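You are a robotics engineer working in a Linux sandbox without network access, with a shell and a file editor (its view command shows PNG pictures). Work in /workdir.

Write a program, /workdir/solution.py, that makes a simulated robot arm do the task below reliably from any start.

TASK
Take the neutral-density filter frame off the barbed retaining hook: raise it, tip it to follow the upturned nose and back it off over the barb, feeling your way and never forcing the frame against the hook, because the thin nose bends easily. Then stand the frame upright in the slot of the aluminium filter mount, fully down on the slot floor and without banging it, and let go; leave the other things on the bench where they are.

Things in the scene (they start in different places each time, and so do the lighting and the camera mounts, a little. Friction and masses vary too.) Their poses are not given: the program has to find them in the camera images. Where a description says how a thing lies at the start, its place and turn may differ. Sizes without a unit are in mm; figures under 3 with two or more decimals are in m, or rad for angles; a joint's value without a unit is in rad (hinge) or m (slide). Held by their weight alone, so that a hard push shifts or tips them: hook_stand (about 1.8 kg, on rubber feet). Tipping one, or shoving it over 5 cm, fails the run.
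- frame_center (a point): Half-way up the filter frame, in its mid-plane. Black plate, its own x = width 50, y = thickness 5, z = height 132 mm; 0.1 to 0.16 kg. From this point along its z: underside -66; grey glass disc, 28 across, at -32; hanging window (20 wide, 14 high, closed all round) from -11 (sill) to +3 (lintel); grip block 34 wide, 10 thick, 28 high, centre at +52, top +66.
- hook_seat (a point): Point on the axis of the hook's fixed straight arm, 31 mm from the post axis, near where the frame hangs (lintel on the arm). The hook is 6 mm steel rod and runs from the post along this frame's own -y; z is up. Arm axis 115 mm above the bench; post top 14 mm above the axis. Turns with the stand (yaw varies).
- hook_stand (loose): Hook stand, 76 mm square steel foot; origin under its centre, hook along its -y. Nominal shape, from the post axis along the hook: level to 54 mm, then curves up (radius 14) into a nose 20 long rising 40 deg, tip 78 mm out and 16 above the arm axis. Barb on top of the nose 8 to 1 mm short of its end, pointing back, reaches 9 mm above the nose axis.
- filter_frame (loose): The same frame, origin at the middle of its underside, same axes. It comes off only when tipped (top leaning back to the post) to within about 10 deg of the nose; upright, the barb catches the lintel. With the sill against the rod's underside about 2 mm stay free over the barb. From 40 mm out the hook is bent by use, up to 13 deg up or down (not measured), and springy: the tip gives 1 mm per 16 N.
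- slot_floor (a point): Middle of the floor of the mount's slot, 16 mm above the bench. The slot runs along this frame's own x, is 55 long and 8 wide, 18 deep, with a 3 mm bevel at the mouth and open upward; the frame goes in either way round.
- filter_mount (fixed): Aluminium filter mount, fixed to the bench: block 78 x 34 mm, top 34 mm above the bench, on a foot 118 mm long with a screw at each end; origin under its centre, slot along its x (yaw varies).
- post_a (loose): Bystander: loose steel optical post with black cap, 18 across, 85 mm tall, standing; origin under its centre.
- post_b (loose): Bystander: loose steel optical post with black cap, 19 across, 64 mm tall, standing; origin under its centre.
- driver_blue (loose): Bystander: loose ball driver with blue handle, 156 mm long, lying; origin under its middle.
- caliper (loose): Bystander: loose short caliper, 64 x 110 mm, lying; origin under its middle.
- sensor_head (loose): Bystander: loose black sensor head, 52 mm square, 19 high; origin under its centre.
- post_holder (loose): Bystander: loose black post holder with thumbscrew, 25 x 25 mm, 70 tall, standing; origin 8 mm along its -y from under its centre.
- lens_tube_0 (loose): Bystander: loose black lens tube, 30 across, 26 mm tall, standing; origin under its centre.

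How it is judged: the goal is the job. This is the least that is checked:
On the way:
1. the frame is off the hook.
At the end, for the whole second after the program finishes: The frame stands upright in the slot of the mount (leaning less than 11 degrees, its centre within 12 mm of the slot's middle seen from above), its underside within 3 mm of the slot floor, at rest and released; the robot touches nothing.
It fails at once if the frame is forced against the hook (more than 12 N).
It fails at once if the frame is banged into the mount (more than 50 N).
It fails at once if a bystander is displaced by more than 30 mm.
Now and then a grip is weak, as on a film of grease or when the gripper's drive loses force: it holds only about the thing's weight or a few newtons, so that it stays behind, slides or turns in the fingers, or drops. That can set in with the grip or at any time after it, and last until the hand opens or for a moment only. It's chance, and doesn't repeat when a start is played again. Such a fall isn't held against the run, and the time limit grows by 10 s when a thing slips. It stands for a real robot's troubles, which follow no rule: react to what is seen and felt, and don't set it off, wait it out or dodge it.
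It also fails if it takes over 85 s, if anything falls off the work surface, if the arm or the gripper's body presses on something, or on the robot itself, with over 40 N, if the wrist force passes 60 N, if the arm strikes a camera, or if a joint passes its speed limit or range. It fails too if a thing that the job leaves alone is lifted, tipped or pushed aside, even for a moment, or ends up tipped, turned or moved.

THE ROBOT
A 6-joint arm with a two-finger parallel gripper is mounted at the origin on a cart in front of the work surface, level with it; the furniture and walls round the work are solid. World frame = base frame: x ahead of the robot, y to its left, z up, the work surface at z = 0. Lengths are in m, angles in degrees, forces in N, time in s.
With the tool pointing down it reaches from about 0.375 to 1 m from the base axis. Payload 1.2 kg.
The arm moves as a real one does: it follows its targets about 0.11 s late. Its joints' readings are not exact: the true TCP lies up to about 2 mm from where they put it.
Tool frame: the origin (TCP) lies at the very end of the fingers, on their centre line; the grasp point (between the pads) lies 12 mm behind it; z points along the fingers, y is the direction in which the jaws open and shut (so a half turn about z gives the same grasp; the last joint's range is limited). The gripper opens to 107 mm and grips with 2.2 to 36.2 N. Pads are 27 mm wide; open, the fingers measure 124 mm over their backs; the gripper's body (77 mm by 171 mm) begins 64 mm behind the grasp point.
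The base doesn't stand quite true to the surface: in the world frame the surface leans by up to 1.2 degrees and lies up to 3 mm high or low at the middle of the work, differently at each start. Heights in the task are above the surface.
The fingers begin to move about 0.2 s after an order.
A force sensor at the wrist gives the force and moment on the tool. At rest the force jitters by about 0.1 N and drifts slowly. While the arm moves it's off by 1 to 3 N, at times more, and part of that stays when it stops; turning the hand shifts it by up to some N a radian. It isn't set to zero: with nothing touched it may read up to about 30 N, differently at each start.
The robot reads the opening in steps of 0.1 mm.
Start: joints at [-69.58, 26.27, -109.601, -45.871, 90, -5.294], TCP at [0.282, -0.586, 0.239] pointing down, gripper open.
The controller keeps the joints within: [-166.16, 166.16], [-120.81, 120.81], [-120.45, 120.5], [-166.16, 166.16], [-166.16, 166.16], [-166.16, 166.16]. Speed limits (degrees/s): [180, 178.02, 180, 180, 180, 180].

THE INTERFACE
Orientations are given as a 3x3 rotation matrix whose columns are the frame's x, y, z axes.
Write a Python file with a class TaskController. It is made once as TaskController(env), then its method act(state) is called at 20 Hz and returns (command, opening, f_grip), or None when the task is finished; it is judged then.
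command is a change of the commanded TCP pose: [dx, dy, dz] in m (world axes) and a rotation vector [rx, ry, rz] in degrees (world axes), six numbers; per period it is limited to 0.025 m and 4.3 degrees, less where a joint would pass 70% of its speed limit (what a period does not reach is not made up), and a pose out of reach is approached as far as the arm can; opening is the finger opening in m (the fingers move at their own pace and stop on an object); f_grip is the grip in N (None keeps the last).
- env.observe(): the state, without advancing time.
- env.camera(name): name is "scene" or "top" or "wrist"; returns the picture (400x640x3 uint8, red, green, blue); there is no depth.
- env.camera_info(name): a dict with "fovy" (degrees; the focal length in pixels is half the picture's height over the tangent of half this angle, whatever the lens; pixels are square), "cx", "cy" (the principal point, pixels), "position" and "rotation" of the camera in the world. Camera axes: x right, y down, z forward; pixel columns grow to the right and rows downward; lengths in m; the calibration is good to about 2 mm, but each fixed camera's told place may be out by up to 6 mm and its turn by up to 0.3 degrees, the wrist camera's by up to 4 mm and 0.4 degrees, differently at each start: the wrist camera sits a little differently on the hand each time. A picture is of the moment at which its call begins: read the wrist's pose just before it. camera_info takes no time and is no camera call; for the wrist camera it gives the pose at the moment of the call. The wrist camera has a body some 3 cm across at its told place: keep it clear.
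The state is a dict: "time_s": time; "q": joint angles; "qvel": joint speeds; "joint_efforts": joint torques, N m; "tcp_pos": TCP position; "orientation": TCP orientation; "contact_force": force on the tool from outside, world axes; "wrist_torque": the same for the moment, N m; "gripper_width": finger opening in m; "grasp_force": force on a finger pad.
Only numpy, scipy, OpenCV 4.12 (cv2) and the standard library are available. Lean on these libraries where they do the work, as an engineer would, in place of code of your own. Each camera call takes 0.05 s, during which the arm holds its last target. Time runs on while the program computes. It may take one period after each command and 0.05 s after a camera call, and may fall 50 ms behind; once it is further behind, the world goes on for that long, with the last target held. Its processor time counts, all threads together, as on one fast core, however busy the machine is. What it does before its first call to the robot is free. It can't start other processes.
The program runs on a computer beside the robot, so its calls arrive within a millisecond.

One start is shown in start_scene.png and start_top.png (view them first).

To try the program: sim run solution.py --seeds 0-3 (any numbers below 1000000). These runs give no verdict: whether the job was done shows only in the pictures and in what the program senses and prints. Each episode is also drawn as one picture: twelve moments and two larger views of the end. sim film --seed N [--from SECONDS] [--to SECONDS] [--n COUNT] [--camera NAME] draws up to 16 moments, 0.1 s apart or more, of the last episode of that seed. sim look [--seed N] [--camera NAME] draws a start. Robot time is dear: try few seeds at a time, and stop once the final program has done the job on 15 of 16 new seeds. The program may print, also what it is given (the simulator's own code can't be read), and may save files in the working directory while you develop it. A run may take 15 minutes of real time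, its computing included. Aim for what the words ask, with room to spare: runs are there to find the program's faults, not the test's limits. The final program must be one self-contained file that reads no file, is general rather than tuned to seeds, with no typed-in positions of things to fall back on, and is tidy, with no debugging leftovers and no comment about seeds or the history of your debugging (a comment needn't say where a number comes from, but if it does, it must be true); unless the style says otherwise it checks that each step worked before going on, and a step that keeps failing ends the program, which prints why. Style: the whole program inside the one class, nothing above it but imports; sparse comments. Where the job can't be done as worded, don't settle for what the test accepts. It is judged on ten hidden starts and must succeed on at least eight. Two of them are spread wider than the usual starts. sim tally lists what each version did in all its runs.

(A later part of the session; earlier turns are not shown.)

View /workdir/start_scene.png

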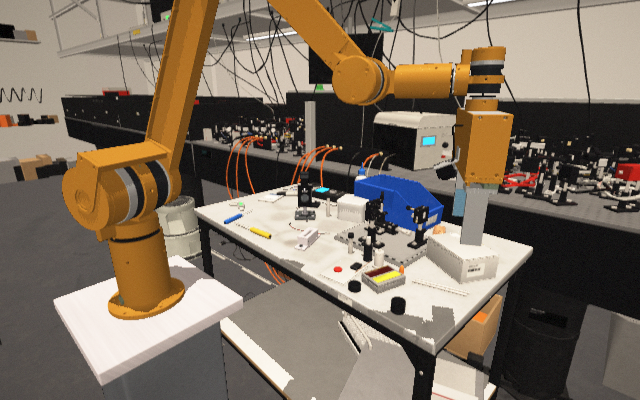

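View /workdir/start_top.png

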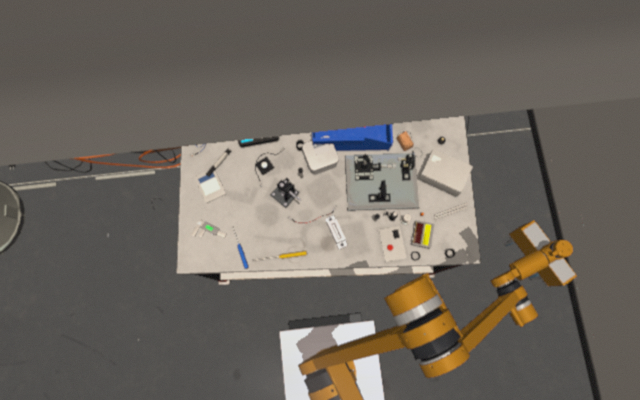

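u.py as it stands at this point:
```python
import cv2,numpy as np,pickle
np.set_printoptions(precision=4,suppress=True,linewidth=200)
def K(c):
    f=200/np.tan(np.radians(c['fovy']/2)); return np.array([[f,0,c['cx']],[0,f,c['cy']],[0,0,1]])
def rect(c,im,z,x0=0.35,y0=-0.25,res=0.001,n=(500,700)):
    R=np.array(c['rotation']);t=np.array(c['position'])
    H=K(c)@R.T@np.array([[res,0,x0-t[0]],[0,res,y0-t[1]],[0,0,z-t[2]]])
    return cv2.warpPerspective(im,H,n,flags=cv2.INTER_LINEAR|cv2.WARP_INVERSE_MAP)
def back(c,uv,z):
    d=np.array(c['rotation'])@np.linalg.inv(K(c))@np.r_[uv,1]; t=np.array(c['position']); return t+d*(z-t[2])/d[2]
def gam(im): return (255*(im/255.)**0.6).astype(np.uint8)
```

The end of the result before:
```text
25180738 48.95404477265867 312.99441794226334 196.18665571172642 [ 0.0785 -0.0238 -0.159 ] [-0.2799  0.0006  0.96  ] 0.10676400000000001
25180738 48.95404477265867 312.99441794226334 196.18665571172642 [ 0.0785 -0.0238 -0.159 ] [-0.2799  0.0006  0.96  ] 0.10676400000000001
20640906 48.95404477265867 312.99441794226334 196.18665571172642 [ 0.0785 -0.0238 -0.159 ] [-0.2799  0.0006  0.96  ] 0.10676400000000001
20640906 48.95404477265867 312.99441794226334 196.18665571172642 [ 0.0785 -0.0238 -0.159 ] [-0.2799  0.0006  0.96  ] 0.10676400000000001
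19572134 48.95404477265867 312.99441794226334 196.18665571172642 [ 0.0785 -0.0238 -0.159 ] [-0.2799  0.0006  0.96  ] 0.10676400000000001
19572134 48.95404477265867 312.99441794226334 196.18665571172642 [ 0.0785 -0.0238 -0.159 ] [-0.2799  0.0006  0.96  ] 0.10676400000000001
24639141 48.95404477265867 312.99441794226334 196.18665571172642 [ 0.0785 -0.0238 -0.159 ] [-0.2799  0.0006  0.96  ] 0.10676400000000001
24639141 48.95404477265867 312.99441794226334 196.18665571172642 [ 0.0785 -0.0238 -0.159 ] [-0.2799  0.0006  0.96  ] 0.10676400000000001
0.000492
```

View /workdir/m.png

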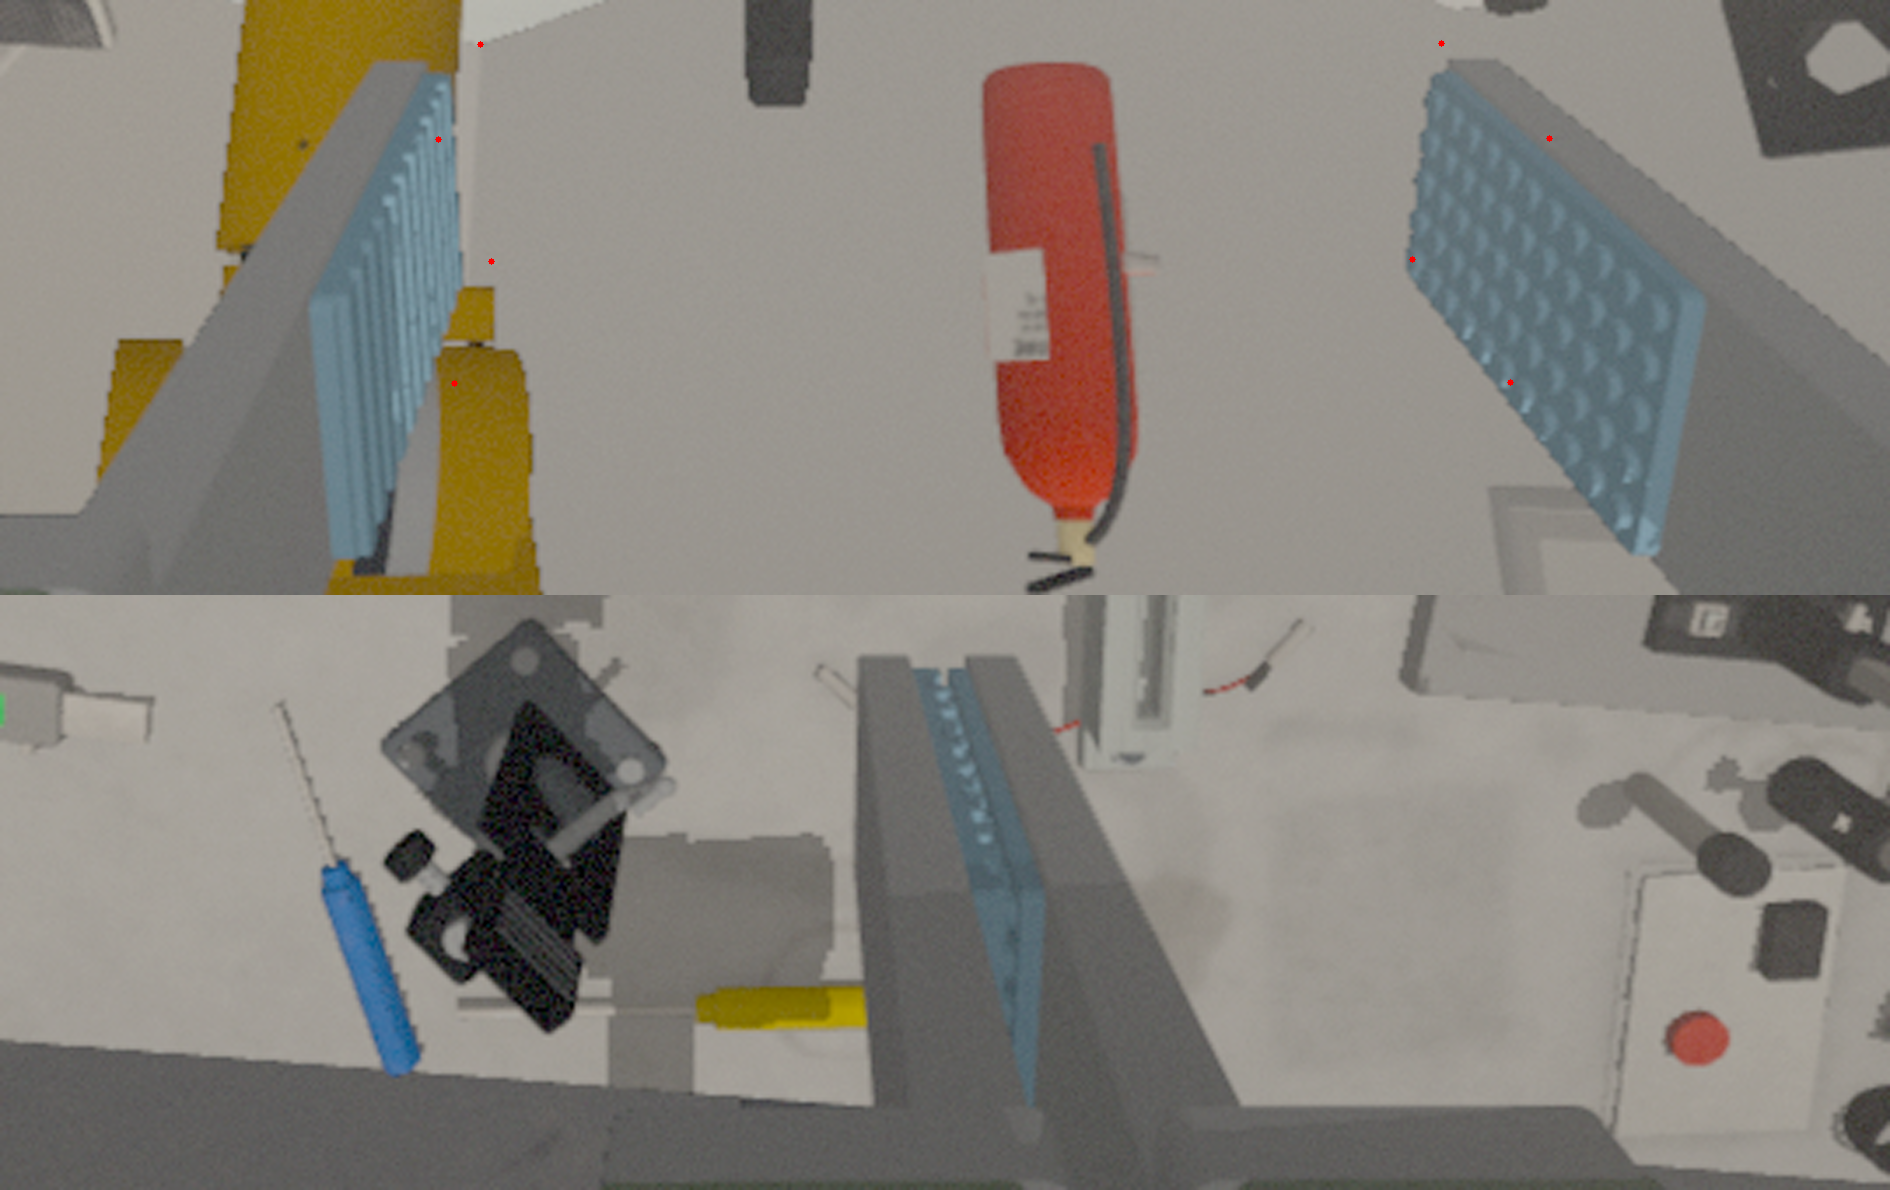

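```bash
cd /workdir; cat > vis.py <<'E'
import cv2
import numpy as np
from scipy.optimize import least_squares
from scipy.spatial.transform import Rotation
from itertools import combinations, product
G=dict(padx=13.5,pada=0.5,padb=3.,pad0=1.,pad1=50.,shoulder=18.,neck=13.,foot=10.,post=6.35,clamp=15.,c0=104.,c1=126.,
       mf=6.,mw=16.,sx=49.5,sz=12.,sr=4.2,bx=28.5,bz=13.,br=4.7,k1=0.,blk=5.,pl=2.5,top=66.,bot=-66.,rod=3.)
class Vis:
    @staticmethod
    def pose(xyz=(0,0,0), rot=(0,0,0)):
        T=np.eye(4); T[:3,:3]=Rotation.from_rotvec(rot,degrees=True).as_matrix(); T[:3,3]=xyz; return T
    @staticmethod
    def line(a,b,n1=(0,0,0),n2=(0,0,0),radius=0.,step=2.5):
        a,b=np.array(a,float),np.array(b,float); L=np.linalg.norm(b-a); n=max(int(L/step),1)
        u=(np.arange(n)[:,None]+.5)/n
        return np.c_[a+u*(b-a),np.tile(np.r_[(b-a)/L,n1,n2,radius],(n,1))]
    def box_edges(s,lo,hi):
        out=[];E=np.eye(3)
        for (i,j),(si,sj) in product(combinations(range(3),2),product((-1,1),repeat=2)):
            a,b=np.array(lo,float),np.array(hi,float);k=3-i-j
            a[i]=b[i]=hi[i] if si>0 else lo[i]; a[j]=b[j]=hi[j] if sj>0 else lo[j]
            out.append(s.line(a+E[k],b-E[k],si*E[i],sj*E[j]))
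        return np.vstack(out)
    def loop(s,pts,step=2.5):
        return np.vstack([s.line(a,b,step=step) for a,b in zip(pts,np.roll(pts,-1,0))])
    def ring(s,x,y,z,r):
        a=np.arange(12)*np.pi/6; r=r/np.cos(np.pi/12)
        return s.loop(np.c_[x+r*np.cos(a),y+r*np.sin(a),z+0*a])
    def rod(s,pts,r,step=1.5):
        return np.vstack([s.line(a,b,radius=k*r,step=step) for a,b in zip(pts,pts[1:]) for k in (-1,1)])
    def models(s,g):
        rect=lambda x,y,z:s.loop([(x,y,z),(-x,y,z),(-x,-y,z),(x,-y,z)])
        boxes=lambda bs:np.vstack([s.box_edges(*b) for b in bs])
        t=g['pl']
        frame=[((-25,-t,g['bot']),(25,t,g['shoulder'])),((-g['neck'],-t,g['shoulder']),(g['neck'],t,38)),((-17,-g['blk'],38),(17,g['blk'],g['top']))]
        foot=((-38,-38,2),(38,38,g['foot'])); c=g['clamp']; clamp=((-c,-c,g['c0']),(c,c,g['c1']))
        mount=[((-39,-17,0),(39,17,34)),((-59,-g['mw'],0),(59,g['mw'],g['mf']))]
        a=np.radians(np.linspace(0,40,4)); arc=np.c_[0*a,-14-14*np.sin(a),14-14*np.cos(a)]
        nose=np.vstack([(0,-1,0),arc,arc[-1]+19*np.array([0,-np.cos(a[-1]),np.sin(a[-1])])])
        e=s.rod(nose,g['rod'],1.0)
        M={'frame':(boxes(frame),frame,'dark'),
           'stand':(np.vstack([s.box_edges(*foot),s.rod([(0,0,18),(0,0,100)],g['post'],2.5),s.ring(0,0,129,g['post']),s.rod([(0,-22,115),(0,-40,115)],g['rod'])]+[s.ring(i*g['bx'],j*g['bx'],g['bz'],g['br']) for i in (-1,1) for j in (-1,1)]),[foot,clamp,((-4.4,-4.4,10),(4.4,4.4,104))],'any'),
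           'nose':(e,[],'any'),
           'mount':(np.vstack([boxes(mount),rect(30.5,7,34),rect(27.5,4,31)]+[s.ring(i*g['sx'],0,g['sz'],g['sr']) for i in (-1,1)]),[((-39,-17,0),(39,17,30)),((-39,7,0),(39,17,34)),((-39,-17,0),(39,-7,34)),((30.5,-17,0),(39,17,34)),((-39,-17,0),(-30.5,17,34)),mount[1]],'any')}
        for n,k in (('left',1),('right',-1)):
            ys=sorted((k*g['pada'],k*g['padb'])); pad=((-g['padx'],ys[0],-g['pad1']),(g['padx'],ys[1],-g['pad0']))
            ys=sorted((k*g['pada'],k*16)); M[n]=(s.box_edges(*pad),[((-15,ys[0],-80),(15,ys[1],0))],'blue')
        s.M=M
    def setup(s,c,st):
        f=200/np.tan(np.radians(c['fovy']/2)); s.f=f; s.c=np.array([c['cx'],c['cy']])
        s.T={'camera':np.linalg.inv(s.mat(st['orientation'],st['tcp_pos']))@s.mat(c['rotation'],c['position'])}
        s.parent={'camera':'tool','nose':'stand'}
    def mat(s,R,p):
        T=np.eye(4);T[:3,:3]=R;T[:3,3]=np.array(p)*1000;return T
    def mkview(s,st,im):
        im=cv2.GaussianBlur(im.astype(np.float32),(0,0),0.6)
        return dict(tool=s.mat(st['orientation'],st['tcp_pos']),width=st['gripper_width']*1000,im=im)
    def world(s,n,v,T):
        if n is None: return np.eye(4)
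        if n=='tool': return v['tool']
        if n in('left','right'):
            F=np.eye(4);F[1,3]=v['width']/2*(1 if n=='left' else -1); return v['tool']@F
        return s.world(s.parent.get(n),v,T)@T[n]
    def incam(s,n,v,T): return np.linalg.inv(s.world('camera',v,T))@s.world(n,v,T)
    def proj(s,A,P):
        Q=P@A[:3,:3].T+A[:3,3]; z=np.maximum(Q[:,2:],1); x=Q[:,:2]/z
        return x*(1+G['k1']*(x*x).sum(1,keepdims=True))*s.f+s.c,z[:,0]
    def visible(s,n,v):
        E,_,kind=s.M[n]; A=s.incam(n,v,s.T); eye=np.linalg.inv(A)[:3,3]; ray=eye-E[:,:3]
        f1,f2=(ray*E[:,6:9]).sum(1),(ray*E[:,9:12]).sum(1)
        E=E[(f1>=0)|(f2>=0) if kind=='any' else f1*f2<0]
        uv,z=s.proj(A,E[:,:3]); t=s.proj(A,E[:,:3]+E[:,3:6])[0]-uv; L=np.linalg.norm(t,axis=1)
        nr=t[:,::-1]*[1,-1]/np.maximum(L,1e-9)[:,None]
        out=s.proj(A,E[:,:3]+E[:,6:9]+E[:,9:12])[0]-uv
        nr[(out*nr).sum(1)<-1e-9]*=-1
        uv=uv+nr*(E[:,12]*s.f/z)[:,None]
        ok=(uv>6).all(1)&(uv<[633,393]).all(1)&(z>30)&(L*z/s.f>0.25)
        P=E[:,:3]+0.3*(E[:,6:9]+E[:,9:12]); W=s.world(n,v,s.T)
        for m,(_,boxes,_) in s.M.items():
            if not boxes or (m not in s.T and m not in('left','right')) or (m==n and kind=='blue'): continue
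            B=np.linalg.inv(s.world(m,v,s.T))@W; o=B[:3,:3]@eye+B[:3,3]; d=P@B[:3,:3].T+B[:3,3]-o
            b=np.array(boxes,float)[:,:,None,:]; t=(b-o)/(d+1e-12)
            t0,t1=t.min(1).max(2),t.max(1).min(2)
            limit=np.where(E[:,12]!=0,1-(abs(E[:,12])*1.5)/z,0.999) if (kind!='dark' or m!=n) else 9
            ok&=~((t0<t1)&(t0<limit)&(t0>0)).any(0)
        return E[ok],uv[ok],nr[ok]
    def profile(s,v,kind,uv,nr,d):
        t=nr[:,::-1]*[1,-1]; acc=0
        for k in (-1.5,0,1.5):
            q=(uv+k*t)[:,None]+d[None,:,None]*nr[:,None]
            acc=acc+cv2.remap(v['im'],q.astype(np.float32),None,cv2.INTER_LINEAR,borderMode=cv2.BORDER_REPLICATE)/3
        g=acc[:,2:]-acc[:,:-2]; level=(acc[:,2:]+acc[:,:-2]).mean(2)/2+25
        if kind=='blue':
            b=acc[...,2]-acc[...,0]; return np.maximum(b[:,:-2]-b[:,2:],0)/level*1.5
        if kind=='dark': return np.maximum(g.mean(2),0)/level
        return np.sqrt((g*g).mean(2)+2*g.var(2))/level
    def match(s,n,v,reach):
        E,uv,nr=s.visible(n,v)
        if not len(E): return None
        d=np.arange(-2*reach-1,2*reach+1.01,0.5); g=s.profile(v,s.M[n][2],uv,nr,d); d=d[1:-1]
        peak=(g[:,1:-1]>g[:,:-2])&(g[:,1:-1]>=g[:,2:])
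        sat=g[:,1:-1]**2/(g[:,1:-1]**2+(0.035 if s.M[n][2]=='any' else 0.08)**2)
        sc=peak*sat*np.exp(-0.5*(d[1:-1]/reach)**2)
        i=sc.argmax(1); r=np.arange(len(i)); a,b,c=g[r,i],g[r,i+1],g[r,i+2]
        off=d[i+1]+0.25*np.clip((a-c)/np.minimum(a-2*b+c,-1e-9),-1,1)
        w=sat[r,i]*peak[r,i]
        return E,uv+nr*off[:,None],nr,w
    def fit(s,views,bodies,free,reaches=(6,4,2.5,1.5,1.5)):
        T0=dict(s.T); sig=np.concatenate(list(free.values())).astype(float); act=sig>0; x=np.zeros(act.sum())
        def poses(x):
            d=np.zeros(len(sig)); d[act]=x*sig[act]; T=dict(T0)
            for n,e in zip(free,d.reshape(-1,6)): T[n]=T0[n]@s.pose(e[:3],e[3:])
            return T
        def errors(T):
            out=[]
            for n,v,(E,uv,nr,w) in found:
                q,z=s.proj(s.incam(n,v,T),E[:,:3]); out.append(((q-uv)*nr).sum(1)+E[:,12]*s.f/z)
            return np.concatenate(out)
        for reach in reaches:
            found=[(n,v,m) for v in views for n in bodies if (m:=s.match(n,v,reach))]
            w=np.concatenate([m[3] for _,_,m in found])
            for _ in range(1):
                c=0.3*reach
                def res(x):
                    e=errors(poses(x))/c
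                    return np.r_[np.sqrt(w*np.log1p(e*e))*np.sign(e)*0.7,x]
                sol=least_squares(res,x,method='lm',max_nfev=4,diff_step=None); x=sol.x
            s.T=poses(x)
        e=errors(s.T); names=np.concatenate([[n]*len(m[3]) for n,_,m in found])
        s.last=(found,e,w); s.cov=np.sqrt(np.diag(np.linalg.inv(sol.jac.T@sol.jac)))*sig[act]
        return {n:round(float((w*np.exp(-e*e/0.8))[names==n].mean()),3) for n in bodies if (names==n).any()}
    def draw(s,v,bodies,k=3):
        im=cv2.resize((255*(v['im']/255)**0.6).astype(np.uint8),None,fx=k,fy=k,interpolation=cv2.INTER_CUBIC)
        for n in bodies:
            for p in s.visible(n,v)[1]: cv2.circle(im,tuple(((p+.5)*k-.5).round().astype(int)),1,(255,0,0),-1)
        return im
def show(T): return np.r_[T[:3,3],Rotation.from_matrix(T[:3,:3]).as_rotvec(degrees=True)].round(2)
E
cat > t1.py <<'E'
from u import *
from vis import *
import time
def load(i,S,h,M,m):
    sh,_=pickle.load(open(f'd/c_{i}.pk','rb'))
    s=Vis();s.models(G);s.setup(sh[0][1],sh[0][2]);V=[s.mkview(x[2],x[3]) for x in sh]
    s.T['stand']=s.pose((*S,0),(0,0,h+90)); s.T['nose']=s.pose((0,-40,115)); s.T['frame']=s.pose((0,-31,115)); s.parent['frame']='stand'
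    s.T['mount']=s.pose((*M,0),(0,0,m)); return s,V
D=(('25180738',(505,205),-50,(557,-16),0),('20640906',(543,238),-87,(558,-60),5))
ALL=['left','right','stand','frame','nose','mount']
FREE={'camera':[3,3,3,.3,.3,.3],'stand':[5,5,3,1,1,4],'frame':[3,4,1,2,2,5],'nose':[0,0,0,8,0,0],'mount':[5,5,3,1,1,4]}
if __name__=='__main__':
  for d in D:
    s,V=load(*d);C=s.T['camera'];t=time.time()
    print(s.fit(V[4:],ALL,FREE,(10,7,5,3,2,1.5,1.5)),time.time()-t)
    print(show(np.linalg.inv(C)@s.T['camera']));[print(n,show(s.T[n])) for n in s.T];print(s.cov)
    a=[s.draw(V[k],ALL)[:,450:1450] for k in (5,6)];b=[s.draw(V[k],ALL)[:,800:1800] for k in (4,10)]
    cv2.imwrite(f'm{d[0][:2]}.png',np.vstack([np.hstack(a),np.hstack(b)])[...,::-1])
E
python3 t1.py
```

View /workdir/m25.png

```text
{'left': 0.372, 'right': 0.641, 'stand': 0.502, 'frame': 0.521, 'nose': 0.637, 'mount': 0.484} 1.5900614261627197
[ 2.21 -1.96  1.38  0.04  0.02 -0.41]
camera [  79.98  -21.62 -157.16  -12.72  -12.72   88.99]
stand [504.52 201.72  -1.82   0.25   0.26  41.22]
nose [  0.   -40.   115.    -0.77   0.     0.  ]
frame [  0.41 -31.46 114.5    0.09   0.16  -0.16]
mount [558.78 -18.76  -2.01  -0.63   0.98   1.48]
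[0.045  0.053  0.0656 0.0163 0.013  0.0145 0.0802 0.0815 0.08   0.0538 0.0485 0.0747 0.0997 0.083  0.1247 0.0671 0.1084 0.1269 0.2315 0.0654 0.0787 0.1051 0.1293 0.0842 0.0698]
{'left': 0.361, 'right': 0.631, 'stand': 0.567, 'frame': 0.594, 'nose': 0.633, 'mount': 0.506} 1.2809081077575684
[-0.49 -3.18 -2.26 -0.3  -0.24 -0.75]
camera [  82.17  -24.32 -160.3   -12.74  -13.21   88.66]
stand [544.16 240.2    1.48   0.67  -0.82   4.98]
nose [  0.   -40.   115.     6.08   0.     0.  ]
frame [  0.4  -30.5  115.03  -0.12   0.55  -2.64]
mount [560.08 -55.18  -0.47   0.28   0.05   7.23]
[0.0559 0.0644 0.0475 0.0202 0.0161 0.0182 0.1015 0.0835 0.0935 0.0529 0.0601 0.0821 0.1161 0.0811 0.1262 0.0655 0.1432 0.127  0.2453 0.0773 0.0858 0.1142 0.1344 0.1046 0.0691]
```

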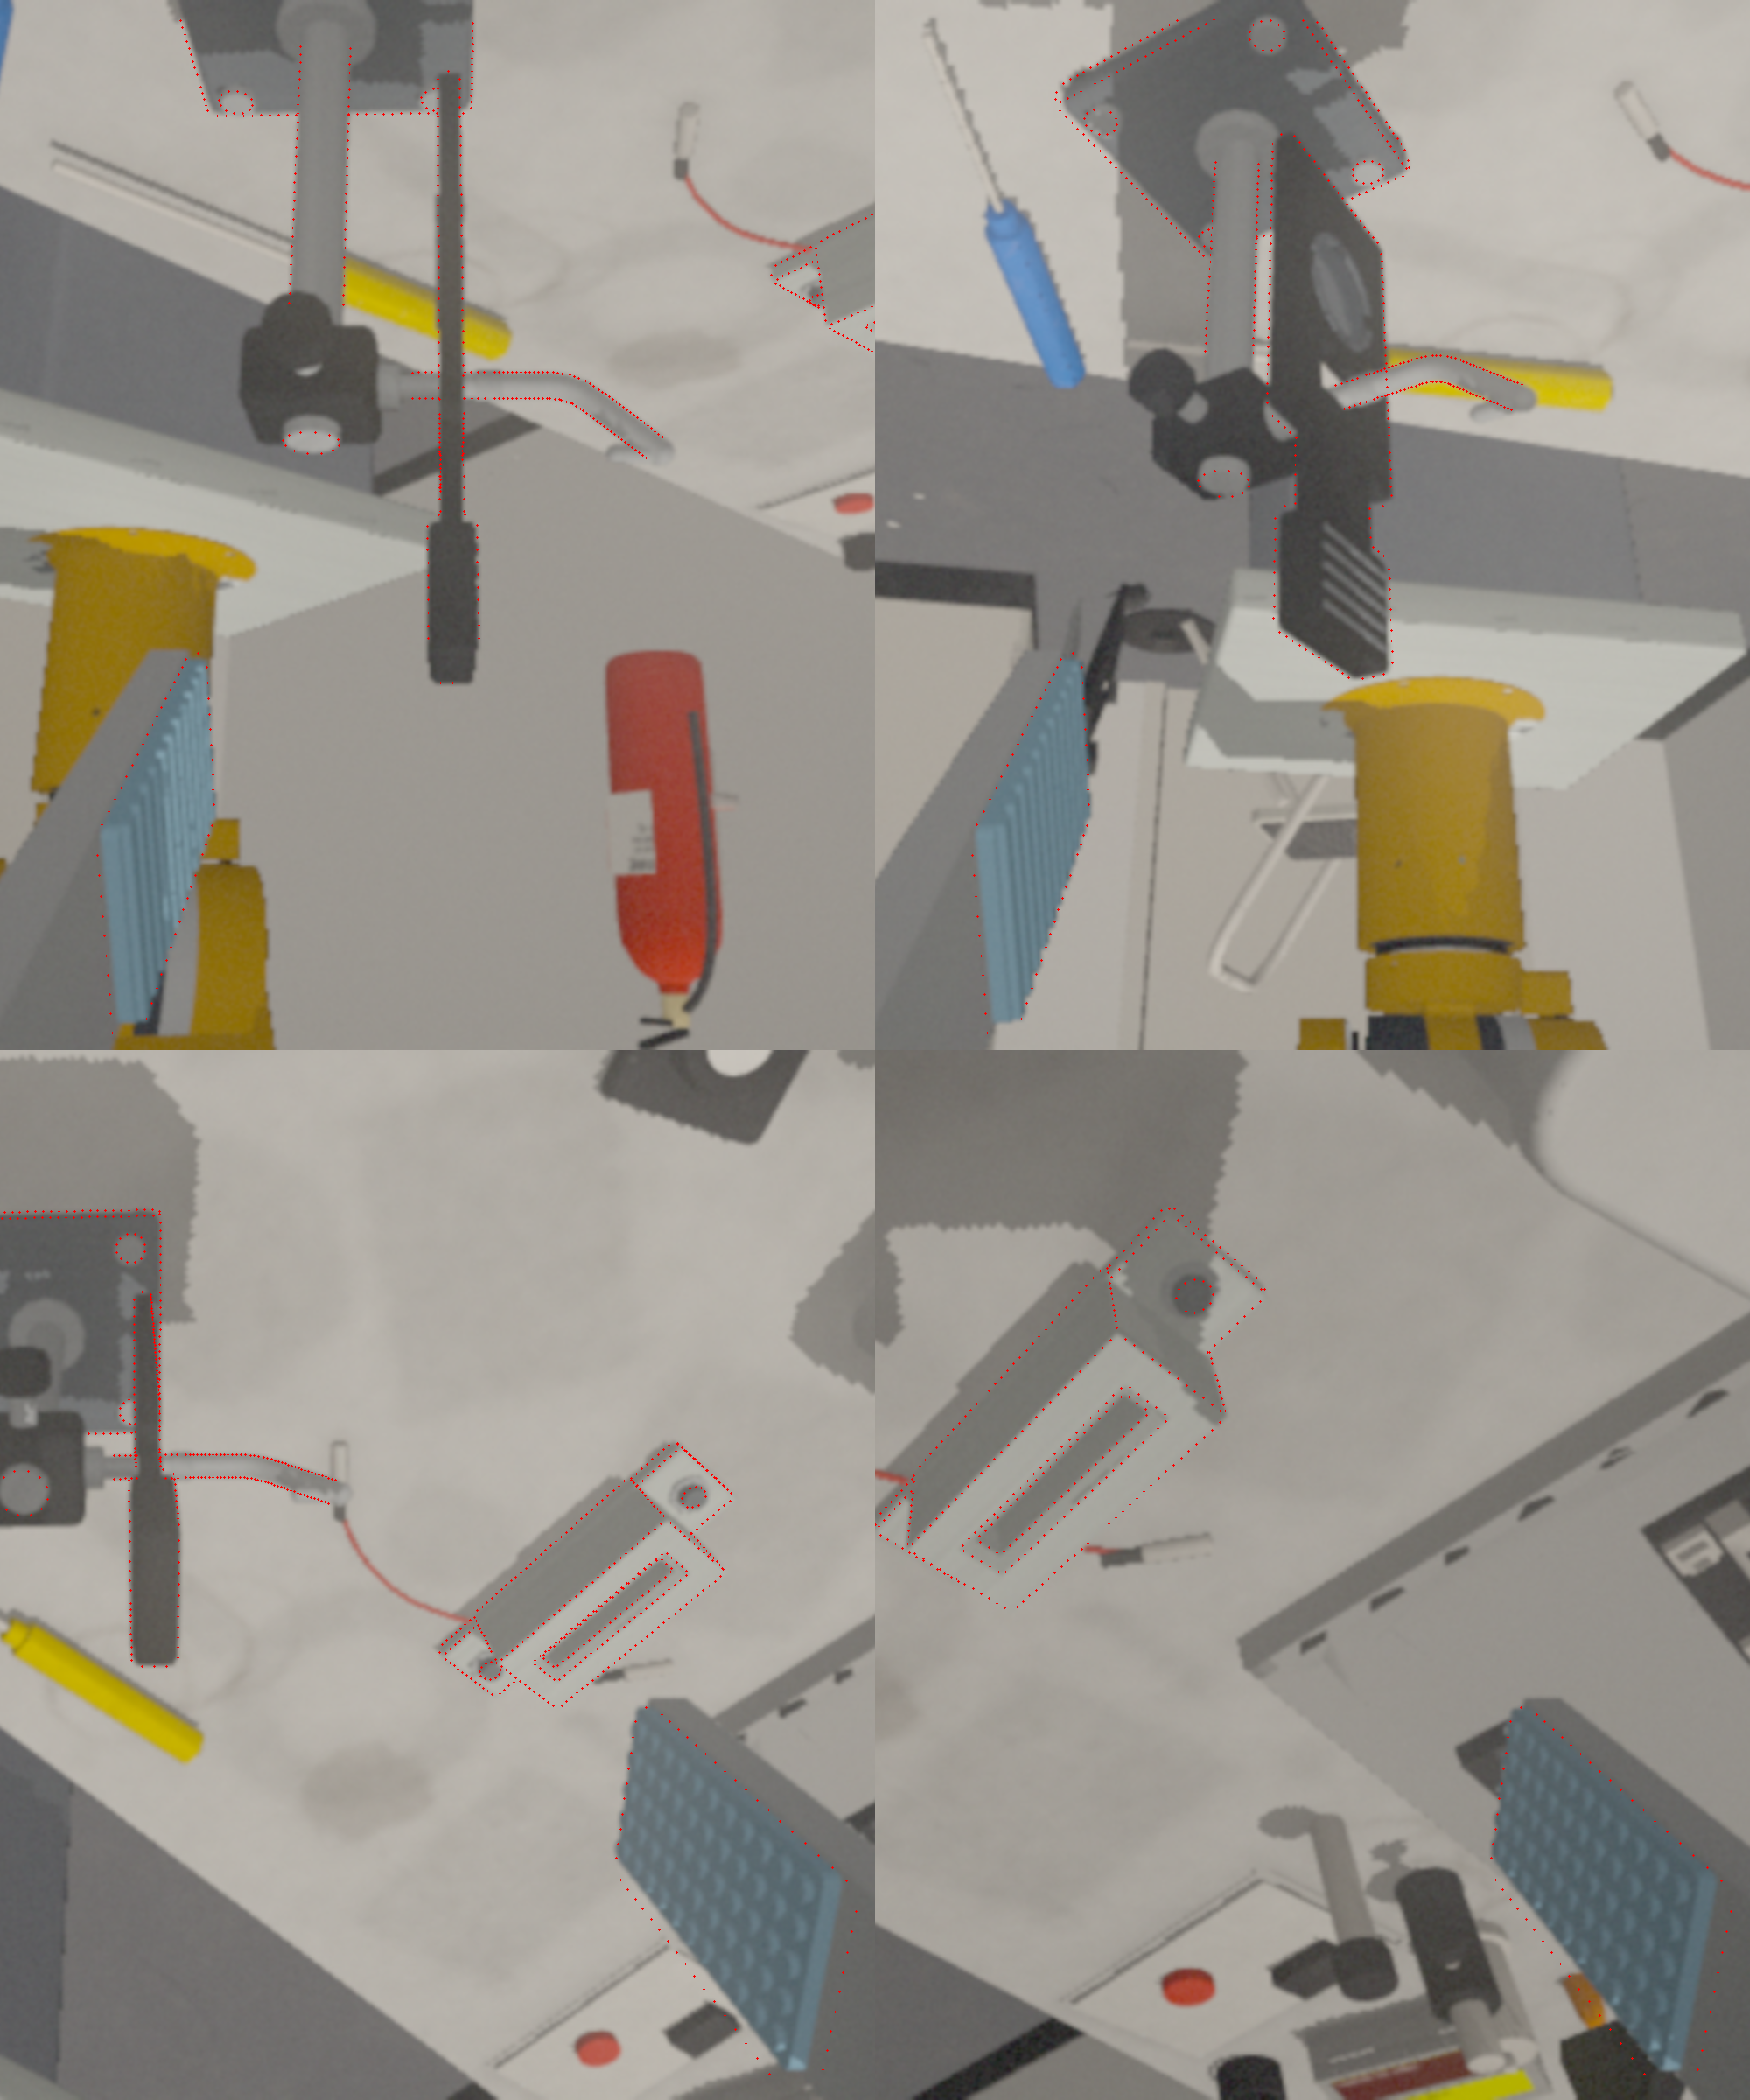

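```bash
cd /workdir; cat > t2.py <<'E'
from t1 import *
import sys
from multiprocessing import Pool
def score(S,names):
    tot=0;n=0
    for s,V in S:
        s.models(G)
        for v in V[4:]:
            for b in names:
                m=s.match(b,v,1.5)
                if m:
                    E,uv,nr,w=m;q,z=s.proj(s.incam(b,v,s.T),E[:,:3]);e=((q-uv)*nr).sum(1)+E[:,12]*s.f/z
                    tot+=(w*np.exp(-e*e/0.6)).sum();n+=len(e)
    return tot/n
own={('left','right'):'padx pada padb pad0 pad1',('frame',):'shoulder neck blk pl top bot',('stand',):'foot post bx bz br',('mount',):'mf mw sx sz sr',('nose',):'rod'}
def run(k1):
    G['k1']=k1; S=[load(*d) for d in D];C=S[0][0].T['camera']
    for it in range(4):
        for s,V in S:
            s.models(G); s.fit(V[4:],['stand','frame','nose','mount']+(['left','right'] if it>1 else []),FREE,(10,7,5,3,2,1.5,1.5) if it==0 else (2,1.5))
        for b,ks in own.items():
            for k in ks.split():
                g0=G[k];r=[]
                ds=np.array([-2,-1,-.5,0,.5,1,2])*(1 if it<2 else .3)*(.4 if k in('pl','rod','blk','post') else 1)
                for d in ds: G[k]=g0+d; r.append(score(S,b))
                G[k]=round(g0+ds[np.argmax(r)],2)
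    return k1,[round(score(S,b),3) for b in own],{k:float(v) for k,v in G.items()},[show(np.linalg.inv(C)@s.T['camera']) for s,_ in S],[[show(s.T[n]) for n in ('stand','mount')] for s,_ in S]
cv2.setNumThreads(1)
with Pool(4) as p:
    for r in p.map(run,[0,-.03,-.06,-.09]): print(*r,sep='\n')
E
OMP_NUM_THREADS=1 OPENBLAS_NUM_THREADS=1 python3 t2.py
```

```text
0
[np.float64(0.563), np.float64(0.667), np.float64(0.628), np.float64(0.471), np.float64(0.616)]
{'padx': 13.5, 'pada': 0.15, 'padb': 2.7, 'pad0': 2.9, 'pad1': 49.15, 'shoulder': 15.9, 'neck': 13.15, 'foot': 7.7, 'post': 6.21, 'clamp': 15.0, 'c0': 104.0, 'c1': 126.0, 'mf': 5.7, 'mw': 16.15, 'sx': 49.15, 'sz': 13.0, 'sr': 4.2, 'bx': 28.15, 'bz': 13.5, 'br': 4.85, 'k1': 0.0, 'blk': 4.34, 'pl': 2.24, 'top': 65.5, 'bot': -65.65, 'rod': 3.0}
[array([ 2.42, -1.48,  0.8 , -0.  ,  0.02, -0.41]), array([-0.58, -2.97, -0.93, -0.24, -0.17, -0.76])]
[[array([504.13, 201.25,  -0.7 ,   0.2 ,   0.6 ,  41.14]), array([558.73, -19.03,  -1.05,  -0.76,   0.96,   1.55])], [array([543.78, 239.82,   1.86,   0.69,  -0.45,   4.89]), array([559.89, -55.46,  -0.95,   0.29,  -0.08,   7.36])]]
-0.03
[np.float64(0.507), np.float64(0.656), np.float64(0.548), np.float64(0.427), np.float64(0.619)]
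{'padx': 15.0, 'pada': 0.0, 'padb': 1.0, 'pad0': -1.6, 'pad1': 50.7, 'shoulder': 17.3, 'neck': 13.3, 'foot': 8.55, 'post': 6.15, 'clamp': 15.0, 'c0': 104.0, 'c1': 126.0, 'mf': 6.0, 'mw': 16.15, 'sx': 49.2, 'sz': 12.05, 'sr': 4.7, 'bx': 27.85, 'bz': 14.35, 'br': 4.85, 'k1': -0.03, 'blk': 4.34, 'pl': 2.1, 'top': 66.0, 'bot': -64.0, 'rod': 3.0}
[array([ 2.81, -1.82,  4.1 , -0.09,  0.02, -0.5 ]), array([ 0.72, -3.48,  2.59, -0.34, -0.43, -0.69])]
[[array([504.17, 200.79,  -0.48,   0.32,   0.67,  41.06]), array([558.76, -19.2 ,  -0.86,  -0.66,   0.53,   1.8 ])], [array([543.87, 239.6 ,   2.09,   0.81,  -0.48,   4.62]), array([559.58, -55.33,  -0.58,   0.63,  -0.22,   7.18])]]
-0.06
[np.float64(0.334), np.float64(0.624), np.float64(0.554), np.float64(0.383), np.float64(0.622)]
{'padx': 15.5, 'pada': 0.15, 'padb': 1.5, 'pad0': -0.4, 'pad1': 52.0, 'shoulder': 17.5, 'neck': 13.3, 'foot': 8.2, 'post': 6.15, 'clamp': 15.0, 'c0': 104.0, 'c1': 126.0, 'mf': 5.85, 'mw': 16.15, 'sx': 49.35, 'sz': 11.9, 'sr': 4.7, 'bx': 28.0, 'bz': 14.0, 'br': 4.85, 'k1': -0.06, 'blk': 4.28, 'pl': 2.04, 'top': 65.85, 'bot': -64.5, 'rod': 3.0}
[array([ 2.57, -3.44,  7.85, -0.25,  0.13, -0.67]), array([-1.09, -3.44,  2.19, -0.23, -0.  , -1.06])]
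[[array([503.86, 200.19,  -0.81,   0.26,   1.15,  41.15]), array([559.39, -19.34,  -1.77,  -0.8 ,  -0.24,   2.33])], [array([543.85, 239.86,   1.35,   0.82,  -0.52,   5.07]), array([559.88, -55.51,  -1.67,   0.45,  -0.21,   7.74])]]
-0.09
[np.float64(0.353), np.float64(0.566), np.float64(0.495), np.float64(0.32), np.float64(0.629)]
{'padx': 14.5, 'pada': 0.0, 'padb': 3.0, 'pad0': 1.8, 'pad1': 48.7, 'shoulder': 16.85, 'neck': 13.15, 'foot': 7.9, 'post': 6.21, 'clamp': 15.0, 'c0': 104.0, 'c1': 126.0, 'mf': 5.7, 'mw': 16.45, 'sx': 48.5, 'sz': 12.15, 'sr': 4.2, 'bx': 28.05, 'bz': 13.65, 'br': 4.85, 'k1': -0.09, 'blk': 4.24, 'pl': 2.18, 'top': 66.15, 'bot': -65.35, 'rod': 3.0}
[array([ 1.2 , -4.4 ,  5.35, -0.42,  0.36, -0.05]), array([-1.12, -2.44,  0.89, -0.2 , -0.01, -1.21])]
[[array([505.18, 200.03,  -1.61,  -0.18,   0.52,  40.9 ]), array([558.26, -18.92,  -3.67,   0.67,   0.49,   1.05])], [array([543.9 , 240.27,   1.86,   0.86,  -0.81,   5.15]), array([560.22, -55.3 ,  -0.32,   0.54,  -0.38,   7.86])]]
/workdir/vis.py:16: RuntimeWarning: invalid value encountered in divide
  return np.c_[a+u*(b-a),np.tile(np.r_[(b-a)/L,n1,n2,radius],(n,1))]
/workdir/vis.py:16: RuntimeWarning: invalid value encountered in divide
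  return np.c_[a+u*(b-a),np.tile(np.r_[(b-a)/L,n1,n2,radius],(n,1))]
/workdir/vis.py:16: RuntimeWarning: invalid value encountered in divide
  return np.c_[a+u*(b-a),np.tile(np.r_[(b-a)/L,n1,n2,radius],(n,1))]
/workdir/vis.py:16: RuntimeWarning: invalid value encountered in divide
  return np.c_[a+u*(b-a),np.tile(np.r_[(b-a)/L,n1,n2,radius],(n,1))]
```

```bash
cd /workdir; python3 - <<'E'
s=open('vis.py').read()
s=s.replace("return np.maximum(b[:,:-2]-b[:,2:],0)/level*1.5","return np.maximum(b[:,:-2]-b[:,2:],0)*1.5,level")
s=s.replace("return np.maximum(g.mean(2),0)/level","return np.maximum(g.mean(2),0),level")
s=s.replace("return np.sqrt((g*g).mean(2)+2*g.var(2))/level","return np.sqrt((g*g).mean(2)+2*g.var(2)),level")
s=s.replace("g=s.profile(","g,level=s.profile(")
s=s.replace("sat=g[:,1:-1]**2/(g[:,1:-1]**2+","h=(g/level)[:,1:-1]; sat=h**2/(h**2+")
s=s.replace("padx=13.5,pada=0.5,padb=3.,pad0=1.,pad1=50.,shoulder=18.,neck=13.,foot=10.","padx=13.5,pada=0.2,padb=2.7,pad0=2.,pad1=49.,shoulder=16.,neck=13.,foot=8.")
open('vis.py','w').write(s)
s=open('t2.py').read()
s=s.replace("[0,-.03,-.06,-.09]","[0,-.012,.012,.025]").replace("'padx pada padb pad0 pad1'","'padx pada padb pad0 pad1'").replace("'blk','post'","'blk','post','pada','padb'")
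open('t2.py','w').write(s)
E
OMP_NUM_THREADS=1 OPENBLAS_NUM_THREADS=1 python3 t2.py
```

```text
0
[np.float64(0.595), np.float64(0.681), np.float64(0.639), np.float64(0.486), np.float64(0.636)]
{'padx': 13.35, 'pada': 0.2, 'padb': 2.78, 'pad0': 2.35, 'pad1': 48.5, 'shoulder': 16.0, 'neck': 13.3, 'foot': 8.0, 'post': 6.29, 'clamp': 15.0, 'c0': 104.0, 'c1': 126.0, 'mf': 6.0, 'mw': 16.15, 'sx': 49.15, 'sz': 13.35, 'sr': 4.2, 'bx': 28.0, 'bz': 13.5, 'br': 4.7, 'k1': 0.0, 'blk': 4.72, 'pl': 2.38, 'top': 65.2, 'bot': -66.15, 'rod': 3.06}
[array([ 2.32, -1.58,  1.09, -0.01,  0.04, -0.4 ]), array([-0.67, -3.11, -0.54, -0.23, -0.16, -0.74])]
[[array([504.1 , 201.02,  -0.87,   0.15,   0.63,  41.22]), array([558.74, -18.98,  -1.14,  -0.58,   0.97,   1.52])], [array([543.82, 239.75,   1.9 ,   0.69,  -0.41,   4.9 ]), array([559.85, -55.3 ,  -1.12,   0.47,  -0.1 ,   7.37])]]
-0.012
[np.float64(0.509), np.float64(0.692), np.float64(0.625), np.float64(0.479), np.float64(0.65)]
{'padx': 14.5, 'pada': 0.12, 'padb': 1.64, 'pad0': 1.25, 'pad1': 50.5, 'shoulder': 15.85, 'neck': 13.3, 'foot': 8.0, 'post': 6.23, 'clamp': 15.0, 'c0': 104.0, 'c1': 126.0, 'mf': 6.15, 'mw': 16.15, 'sx': 49.0, 'sz': 13.35, 'sr': 4.05, 'bx': 28.0, 'bz': 13.65, 'br': 4.7, 'k1': -0.012, 'blk': 4.66, 'pl': 2.36, 'top': 64.85, 'bot': -66.15, 'rod': 3.06}
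[array([ 2.57, -1.67,  2.75, -0.  ,  0.02, -0.48]), array([ 0.13, -3.06,  0.45, -0.25, -0.31, -0.74])]
[[array([503.94, 200.83,  -0.78,   0.22,   0.77,  41.24]), array([558.59, -19.04,  -1.51,  -0.49,   0.86,   1.6 ])], [array([543.76, 239.78,   2.21,   0.81,  -0.36,   4.77]), array([559.75, -55.29,  -0.91,   0.67,  -0.2 ,   7.28])]]
0.012
[np.float64(0.49), np.float64(0.686), np.float64(0.656), np.float64(0.488), np.float64(0.622)]
{'padx': 13.5, 'pada': 0.24, 'padb': 2.3, 'pad0': 2.9, 'pad1': 49.35, 'shoulder': 16.0, 'neck': 13.3, 'foot': 8.0, 'post': 6.29, 'clamp': 15.0, 'c0': 104.0, 'c1': 126.0, 'mf': 6.0, 'mw': 16.15, 'sx': 49.15, 'sz': 13.45, 'sr': 4.05, 'bx': 28.15, 'bz': 13.5, 'br': 4.7, 'k1': 0.012, 'blk': 4.72, 'pl': 2.44, 'top': 65.7, 'bot': -66.15, 'rod': 3.12}
[array([ 2.64, -0.86,  0.23,  0.1 ,  0.  , -0.33]), array([-1.04, -2.44, -1.65, -0.13, -0.07, -0.74])]
[[array([504.21, 200.84,  -0.95,   0.1 ,   0.55,  41.22]), array([558.64, -19.19,  -1.09,  -0.62,   0.87,   1.45])], [array([543.92, 239.63,   1.78,   0.58,  -0.53,   4.99]), array([559.86, -55.47,  -1.17,   0.3 ,  -0.05,   7.42])]]
0.025
[np.float64(0.512), np.float64(0.682), np.float64(0.652), np.float64(0.455), np.float64(0.628)]
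{'padx': 13.0, 'pada': 1.34, 'padb': 2.7, 'pad0': 0.5, 'pad1': 48.5, 'shoulder': 15.85, 'neck': 13.35, 'foot': 8.0, 'post': 6.35, 'clamp': 15.0, 'c0': 104.0, 'c1': 126.0, 'mf': 6.0, 'mw': 16.15, 'sx': 49.15, 'sz': 13.45, 'sr': 4.05, 'bx': 28.15, 'bz': 13.3, 'br': 4.7, 'k1': 0.025, 'blk': 4.72, 'pl': 2.5, 'top': 66.0, 'bot': -66.15, 'rod': 3.06}
[array([ 2.54, -0.58, -0.44,  0.16,  0.01, -0.29]), array([-2.52, -3.16, -3.19, -0.3 ,  0.15, -0.74])]
[[array([504.21, 200.69,  -1.2 ,  -0.02,   0.53,  41.21]), array([558.62, -19.17,  -1.21,  -0.6 ,   0.78,   1.43])], [array([543.73, 239.85,   1.73,   0.41,  -0.49,   5.06]), array([560.06, -55.19,  -0.51,  -0.08,   0.22,   7.54])]]
```

```bash
cd /workdir; python3 -c "import matplotlib; print(matplotlib.__version__)"; python3 - <<'E'
from u import *
_,log=pickle.load(open('d/c_20640906.pk','rb'))
for k in range(150,260,2):
    st,p,R=log[k]; print(round(st['time_s'],2),((st['tcp_pos']-p)*1000).round(2),st['contact_force'].round(2),st['wrist_torque'].round(3),round(np.abs(st['qvel']).max(),1))
E
```

```text
7.7 [18.97 -4.7  20.48] [ 0.08 -1.73 -8.63] [ 0.17  -0.065  0.016] 30.2
7.8 [20.29 -4.99 22.03] [-0.76 -2.3  -7.63] [ 0.169 -0.085 -0.009] 32.0
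7.9 [20.45 -5.   22.3 ] [-1.73 -3.3  -8.31] [ 0.168 -0.086 -0.013] 31.8
8.0 [19.43 -4.74 21.3 ] [-0.35 -1.97 -7.61] [ 0.168 -0.108 -0.002] 30.0
8.1 [17.17 -4.23 19.26] [ 0.73 -2.32 -7.07] [ 0.166 -0.123 -0.009] 26.7
8.2 [13.82 -3.41 16.52] [-0.24 -2.5  -8.35] [ 0.179 -0.137 -0.01 ] 21.8
8.3 [ 9.26 -2.32 11.87] [-0.75 -1.53 -8.82] [ 0.186 -0.13  -0.015] 16.0
8.4 [ 3.8  -0.98  5.68] [-0.09 -1.9  -9.14] [ 0.18  -0.146 -0.013] 8.3
8.5 [ 0.54 -0.16  1.59] [-0.14 -2.37 -9.07] [ 0.175 -0.158 -0.002] 1.6
8.6 [ 0.4  -0.07  1.11] [-0.14 -2.31 -8.64] [ 0.18  -0.167 -0.009] 0.3
8.7 [ 0.36 -0.08  1.05] [-0.13 -2.31 -8.58] [ 0.173 -0.171 -0.01 ] 0.2
8.8 [ 0.24 -0.09  0.92] [-0.22 -2.29 -8.63] [ 0.175 -0.157 -0.023] 0.2
8.95 [-1.18 -0.1   1.65] [-0.5  -2.24 -8.73] [ 0.161 -0.152 -0.006] 6.5
9.05 [-3.75  0.14  4.06] [-0.67 -2.48 -8.14] [ 0.18  -0.131 -0.004] 24.2
9.15 [-5.27  0.27  6.34] [-0.09 -2.89 -8.65] [ 0.171 -0.173 -0.009] 42.6
9.25 [-6.35  0.27  7.63] [-0.19 -1.6  -8.54] [ 0.174 -0.215 -0.013] 56.8
9.35 [-6.92  0.24  8.25] [ 0.3  -1.77 -7.66] [ 0.176 -0.254 -0.012] 66.2
9.45 [-7.03  0.21  8.29] [ 0.15 -1.9  -8.27] [ 0.174 -0.316 -0.016] 70.7
9.55 [-6.74  0.19  7.72] [ 0.56 -2.08 -9.2 ] [ 0.178 -0.373 -0.026] 70.9
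9.65 [-6.03  0.15  6.51] [ 0.74 -3.09 -8.36] [ 0.181 -0.414 -0.027] 66.3
9.75 [-4.93  0.13  4.68] [ 0.45 -2.71 -9.08] [ 0.18  -0.46  -0.022] 57.1
9.85 [-3.41  0.11  2.23] [ 0.15 -2.01 -9.03] [ 0.188 -0.496 -0.029] 43.1
9.95 [-1.44  0.1  -0.78] [-0.01 -2.35 -9.17] [ 0.177 -0.515 -0.021] 23.9
10.05 [-0.34  0.07 -2.57] [-0.03 -2.1  -8.8 ] [ 0.191 -0.527 -0.03 ] 6.6
10.15 [-0.29  0.08 -1.01] [-0.3  -2.18 -8.87] [ 0.193 -0.479 -0.02 ] 1.4
10.25 [-0.14  0.08  0.52] [-0.26 -2.54 -8.74] [ 0.185 -0.469 -0.021] 0.8
10.35 [-0.04  0.02  1.02] [-0.39 -2.13 -8.85] [ 0.176 -0.47  -0.02 ] 0.2
10.5 [0.6  0.96 0.5 ] [-0.31 -1.92 -8.65] [ 0.19  -0.474 -0.034] 3.1
10.6 [ 1.63  2.93 -1.47] [-0.15 -1.62 -8.99] [ 0.199 -0.496 -0.044] 12.2
10.7 [ 2.14  4.08 -2.63] [ 0.43 -0.75 -9.03] [ 0.168 -0.492 -0.038] 21.3
10.8 [ 2.75  4.6  -2.62] [-0.31 -2.14 -8.43] [ 0.124 -0.501 -0.023] 29.0
10.9 [ 3.07  4.61 -2.34] [-0.07 -2.16 -7.69] [ 0.092 -0.482 -0.014] 34.5
11.0 [ 3.01  4.16 -1.8 ] [-0.1  -2.13 -8.86] [ 0.047 -0.473 -0.012] 36.6
11.1 [ 2.59  3.27 -0.97] [-1.22 -2.14 -8.6 ] [ 0.009 -0.459  0.004] 35.0
11.2 [1.83 1.93 0.15] [-0.15 -2.05 -8.05] [-0.037 -0.433  0.006] 28.4
11.3 [0.71 0.13 1.52] [-0.67 -2.32 -8.37] [-0.049 -0.432  0.019] 16.5
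11.4 [ 0.18 -0.82  2.25] [-0.26 -2.45 -8.41] [-0.061 -0.418 -0.002] 4.7
11.5 [ 0.27 -0.51  1.59] [-0.4  -2.36 -8.79] [-0.051 -0.44  -0.014] 1.1
11.6 [ 0.31 -0.43  0.97] [-0.34 -2.14 -8.81] [-0.049 -0.437 -0.006] 0.5
11.7 [ 0.22 -0.4   0.57] [-0.2  -2.14 -8.78] [-0.047 -0.434  0.004] 0.2
11.85 [ 0.02 -0.78  0.39] [ 0.01 -2.41 -8.38] [-0.051 -0.436 -0.002] 2.3
11.95 [-0.46 -2.09  0.36] [-0.15 -2.47 -7.96] [-0.063 -0.434  0.007] 7.6
12.05 [-0.38 -3.14  0.57] [-0.07 -2.56 -8.59] [-0.037 -0.447  0.003] 13.3
12.15 [-0.38 -3.86  0.53] [ 0.13 -1.93 -8.87] [-0.023 -0.444 -0.003] 18.3
12.25 [-0.44 -4.42  0.37] [ 0.49 -2.7  -8.98] [ 0.013 -0.451 -0.004] 22.2
12.35 [-0.5  -4.9   0.24] [-0.11 -2.28 -8.35] [ 0.045 -0.442  0.001] 25.0
12.45 [-0.55 -5.22  0.14] [ 0.04 -2.4  -8.46] [ 0.087 -0.439 -0.009] 27.0
12.55 [-0.59 -5.37  0.03] [ 0.11 -3.03 -9.06] [ 0.138 -0.431 -0.028] 28.0
12.65 [-0.61 -5.35 -0.06] [-0.04 -2.51 -8.1 ] [ 0.17  -0.415 -0.019] 28.3
12.75 [-0.64 -5.15 -0.14] [ 0.64 -1.96 -8.17] [ 0.216 -0.41  -0.032] 28.0
12.85 [-0.64 -4.79 -0.19] [-0.04 -0.91 -8.08] [ 0.256 -0.392 -0.03 ] 26.9
12.95 [-0.64 -4.26 -0.2 ] [ 0.11 -2.68 -8.47] [ 0.284 -0.375 -0.029] 25.2
13.05 [-0.7  -3.59 -0.17] [ 0.05 -1.62 -8.39] [ 0.328 -0.347 -0.034] 22.7
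13.15 [-0.89 -2.81 -0.09] [ 0.36 -2.12 -8.4 ] [ 0.347 -0.333 -0.044] 19.3
13.25 [-0.76 -1.8  -0.  ] [-0.39 -1.18 -8.39] [ 0.359 -0.304 -0.052] 15.1
Traceback (most recent call last):
  File "<string>", line 1, in <module>
    import matplotlib; print(matplotlib.__version__)
    ^^^^^^^^^^^^^^^^^
ModuleNotFoundError: No module named 'matplotlib'
```

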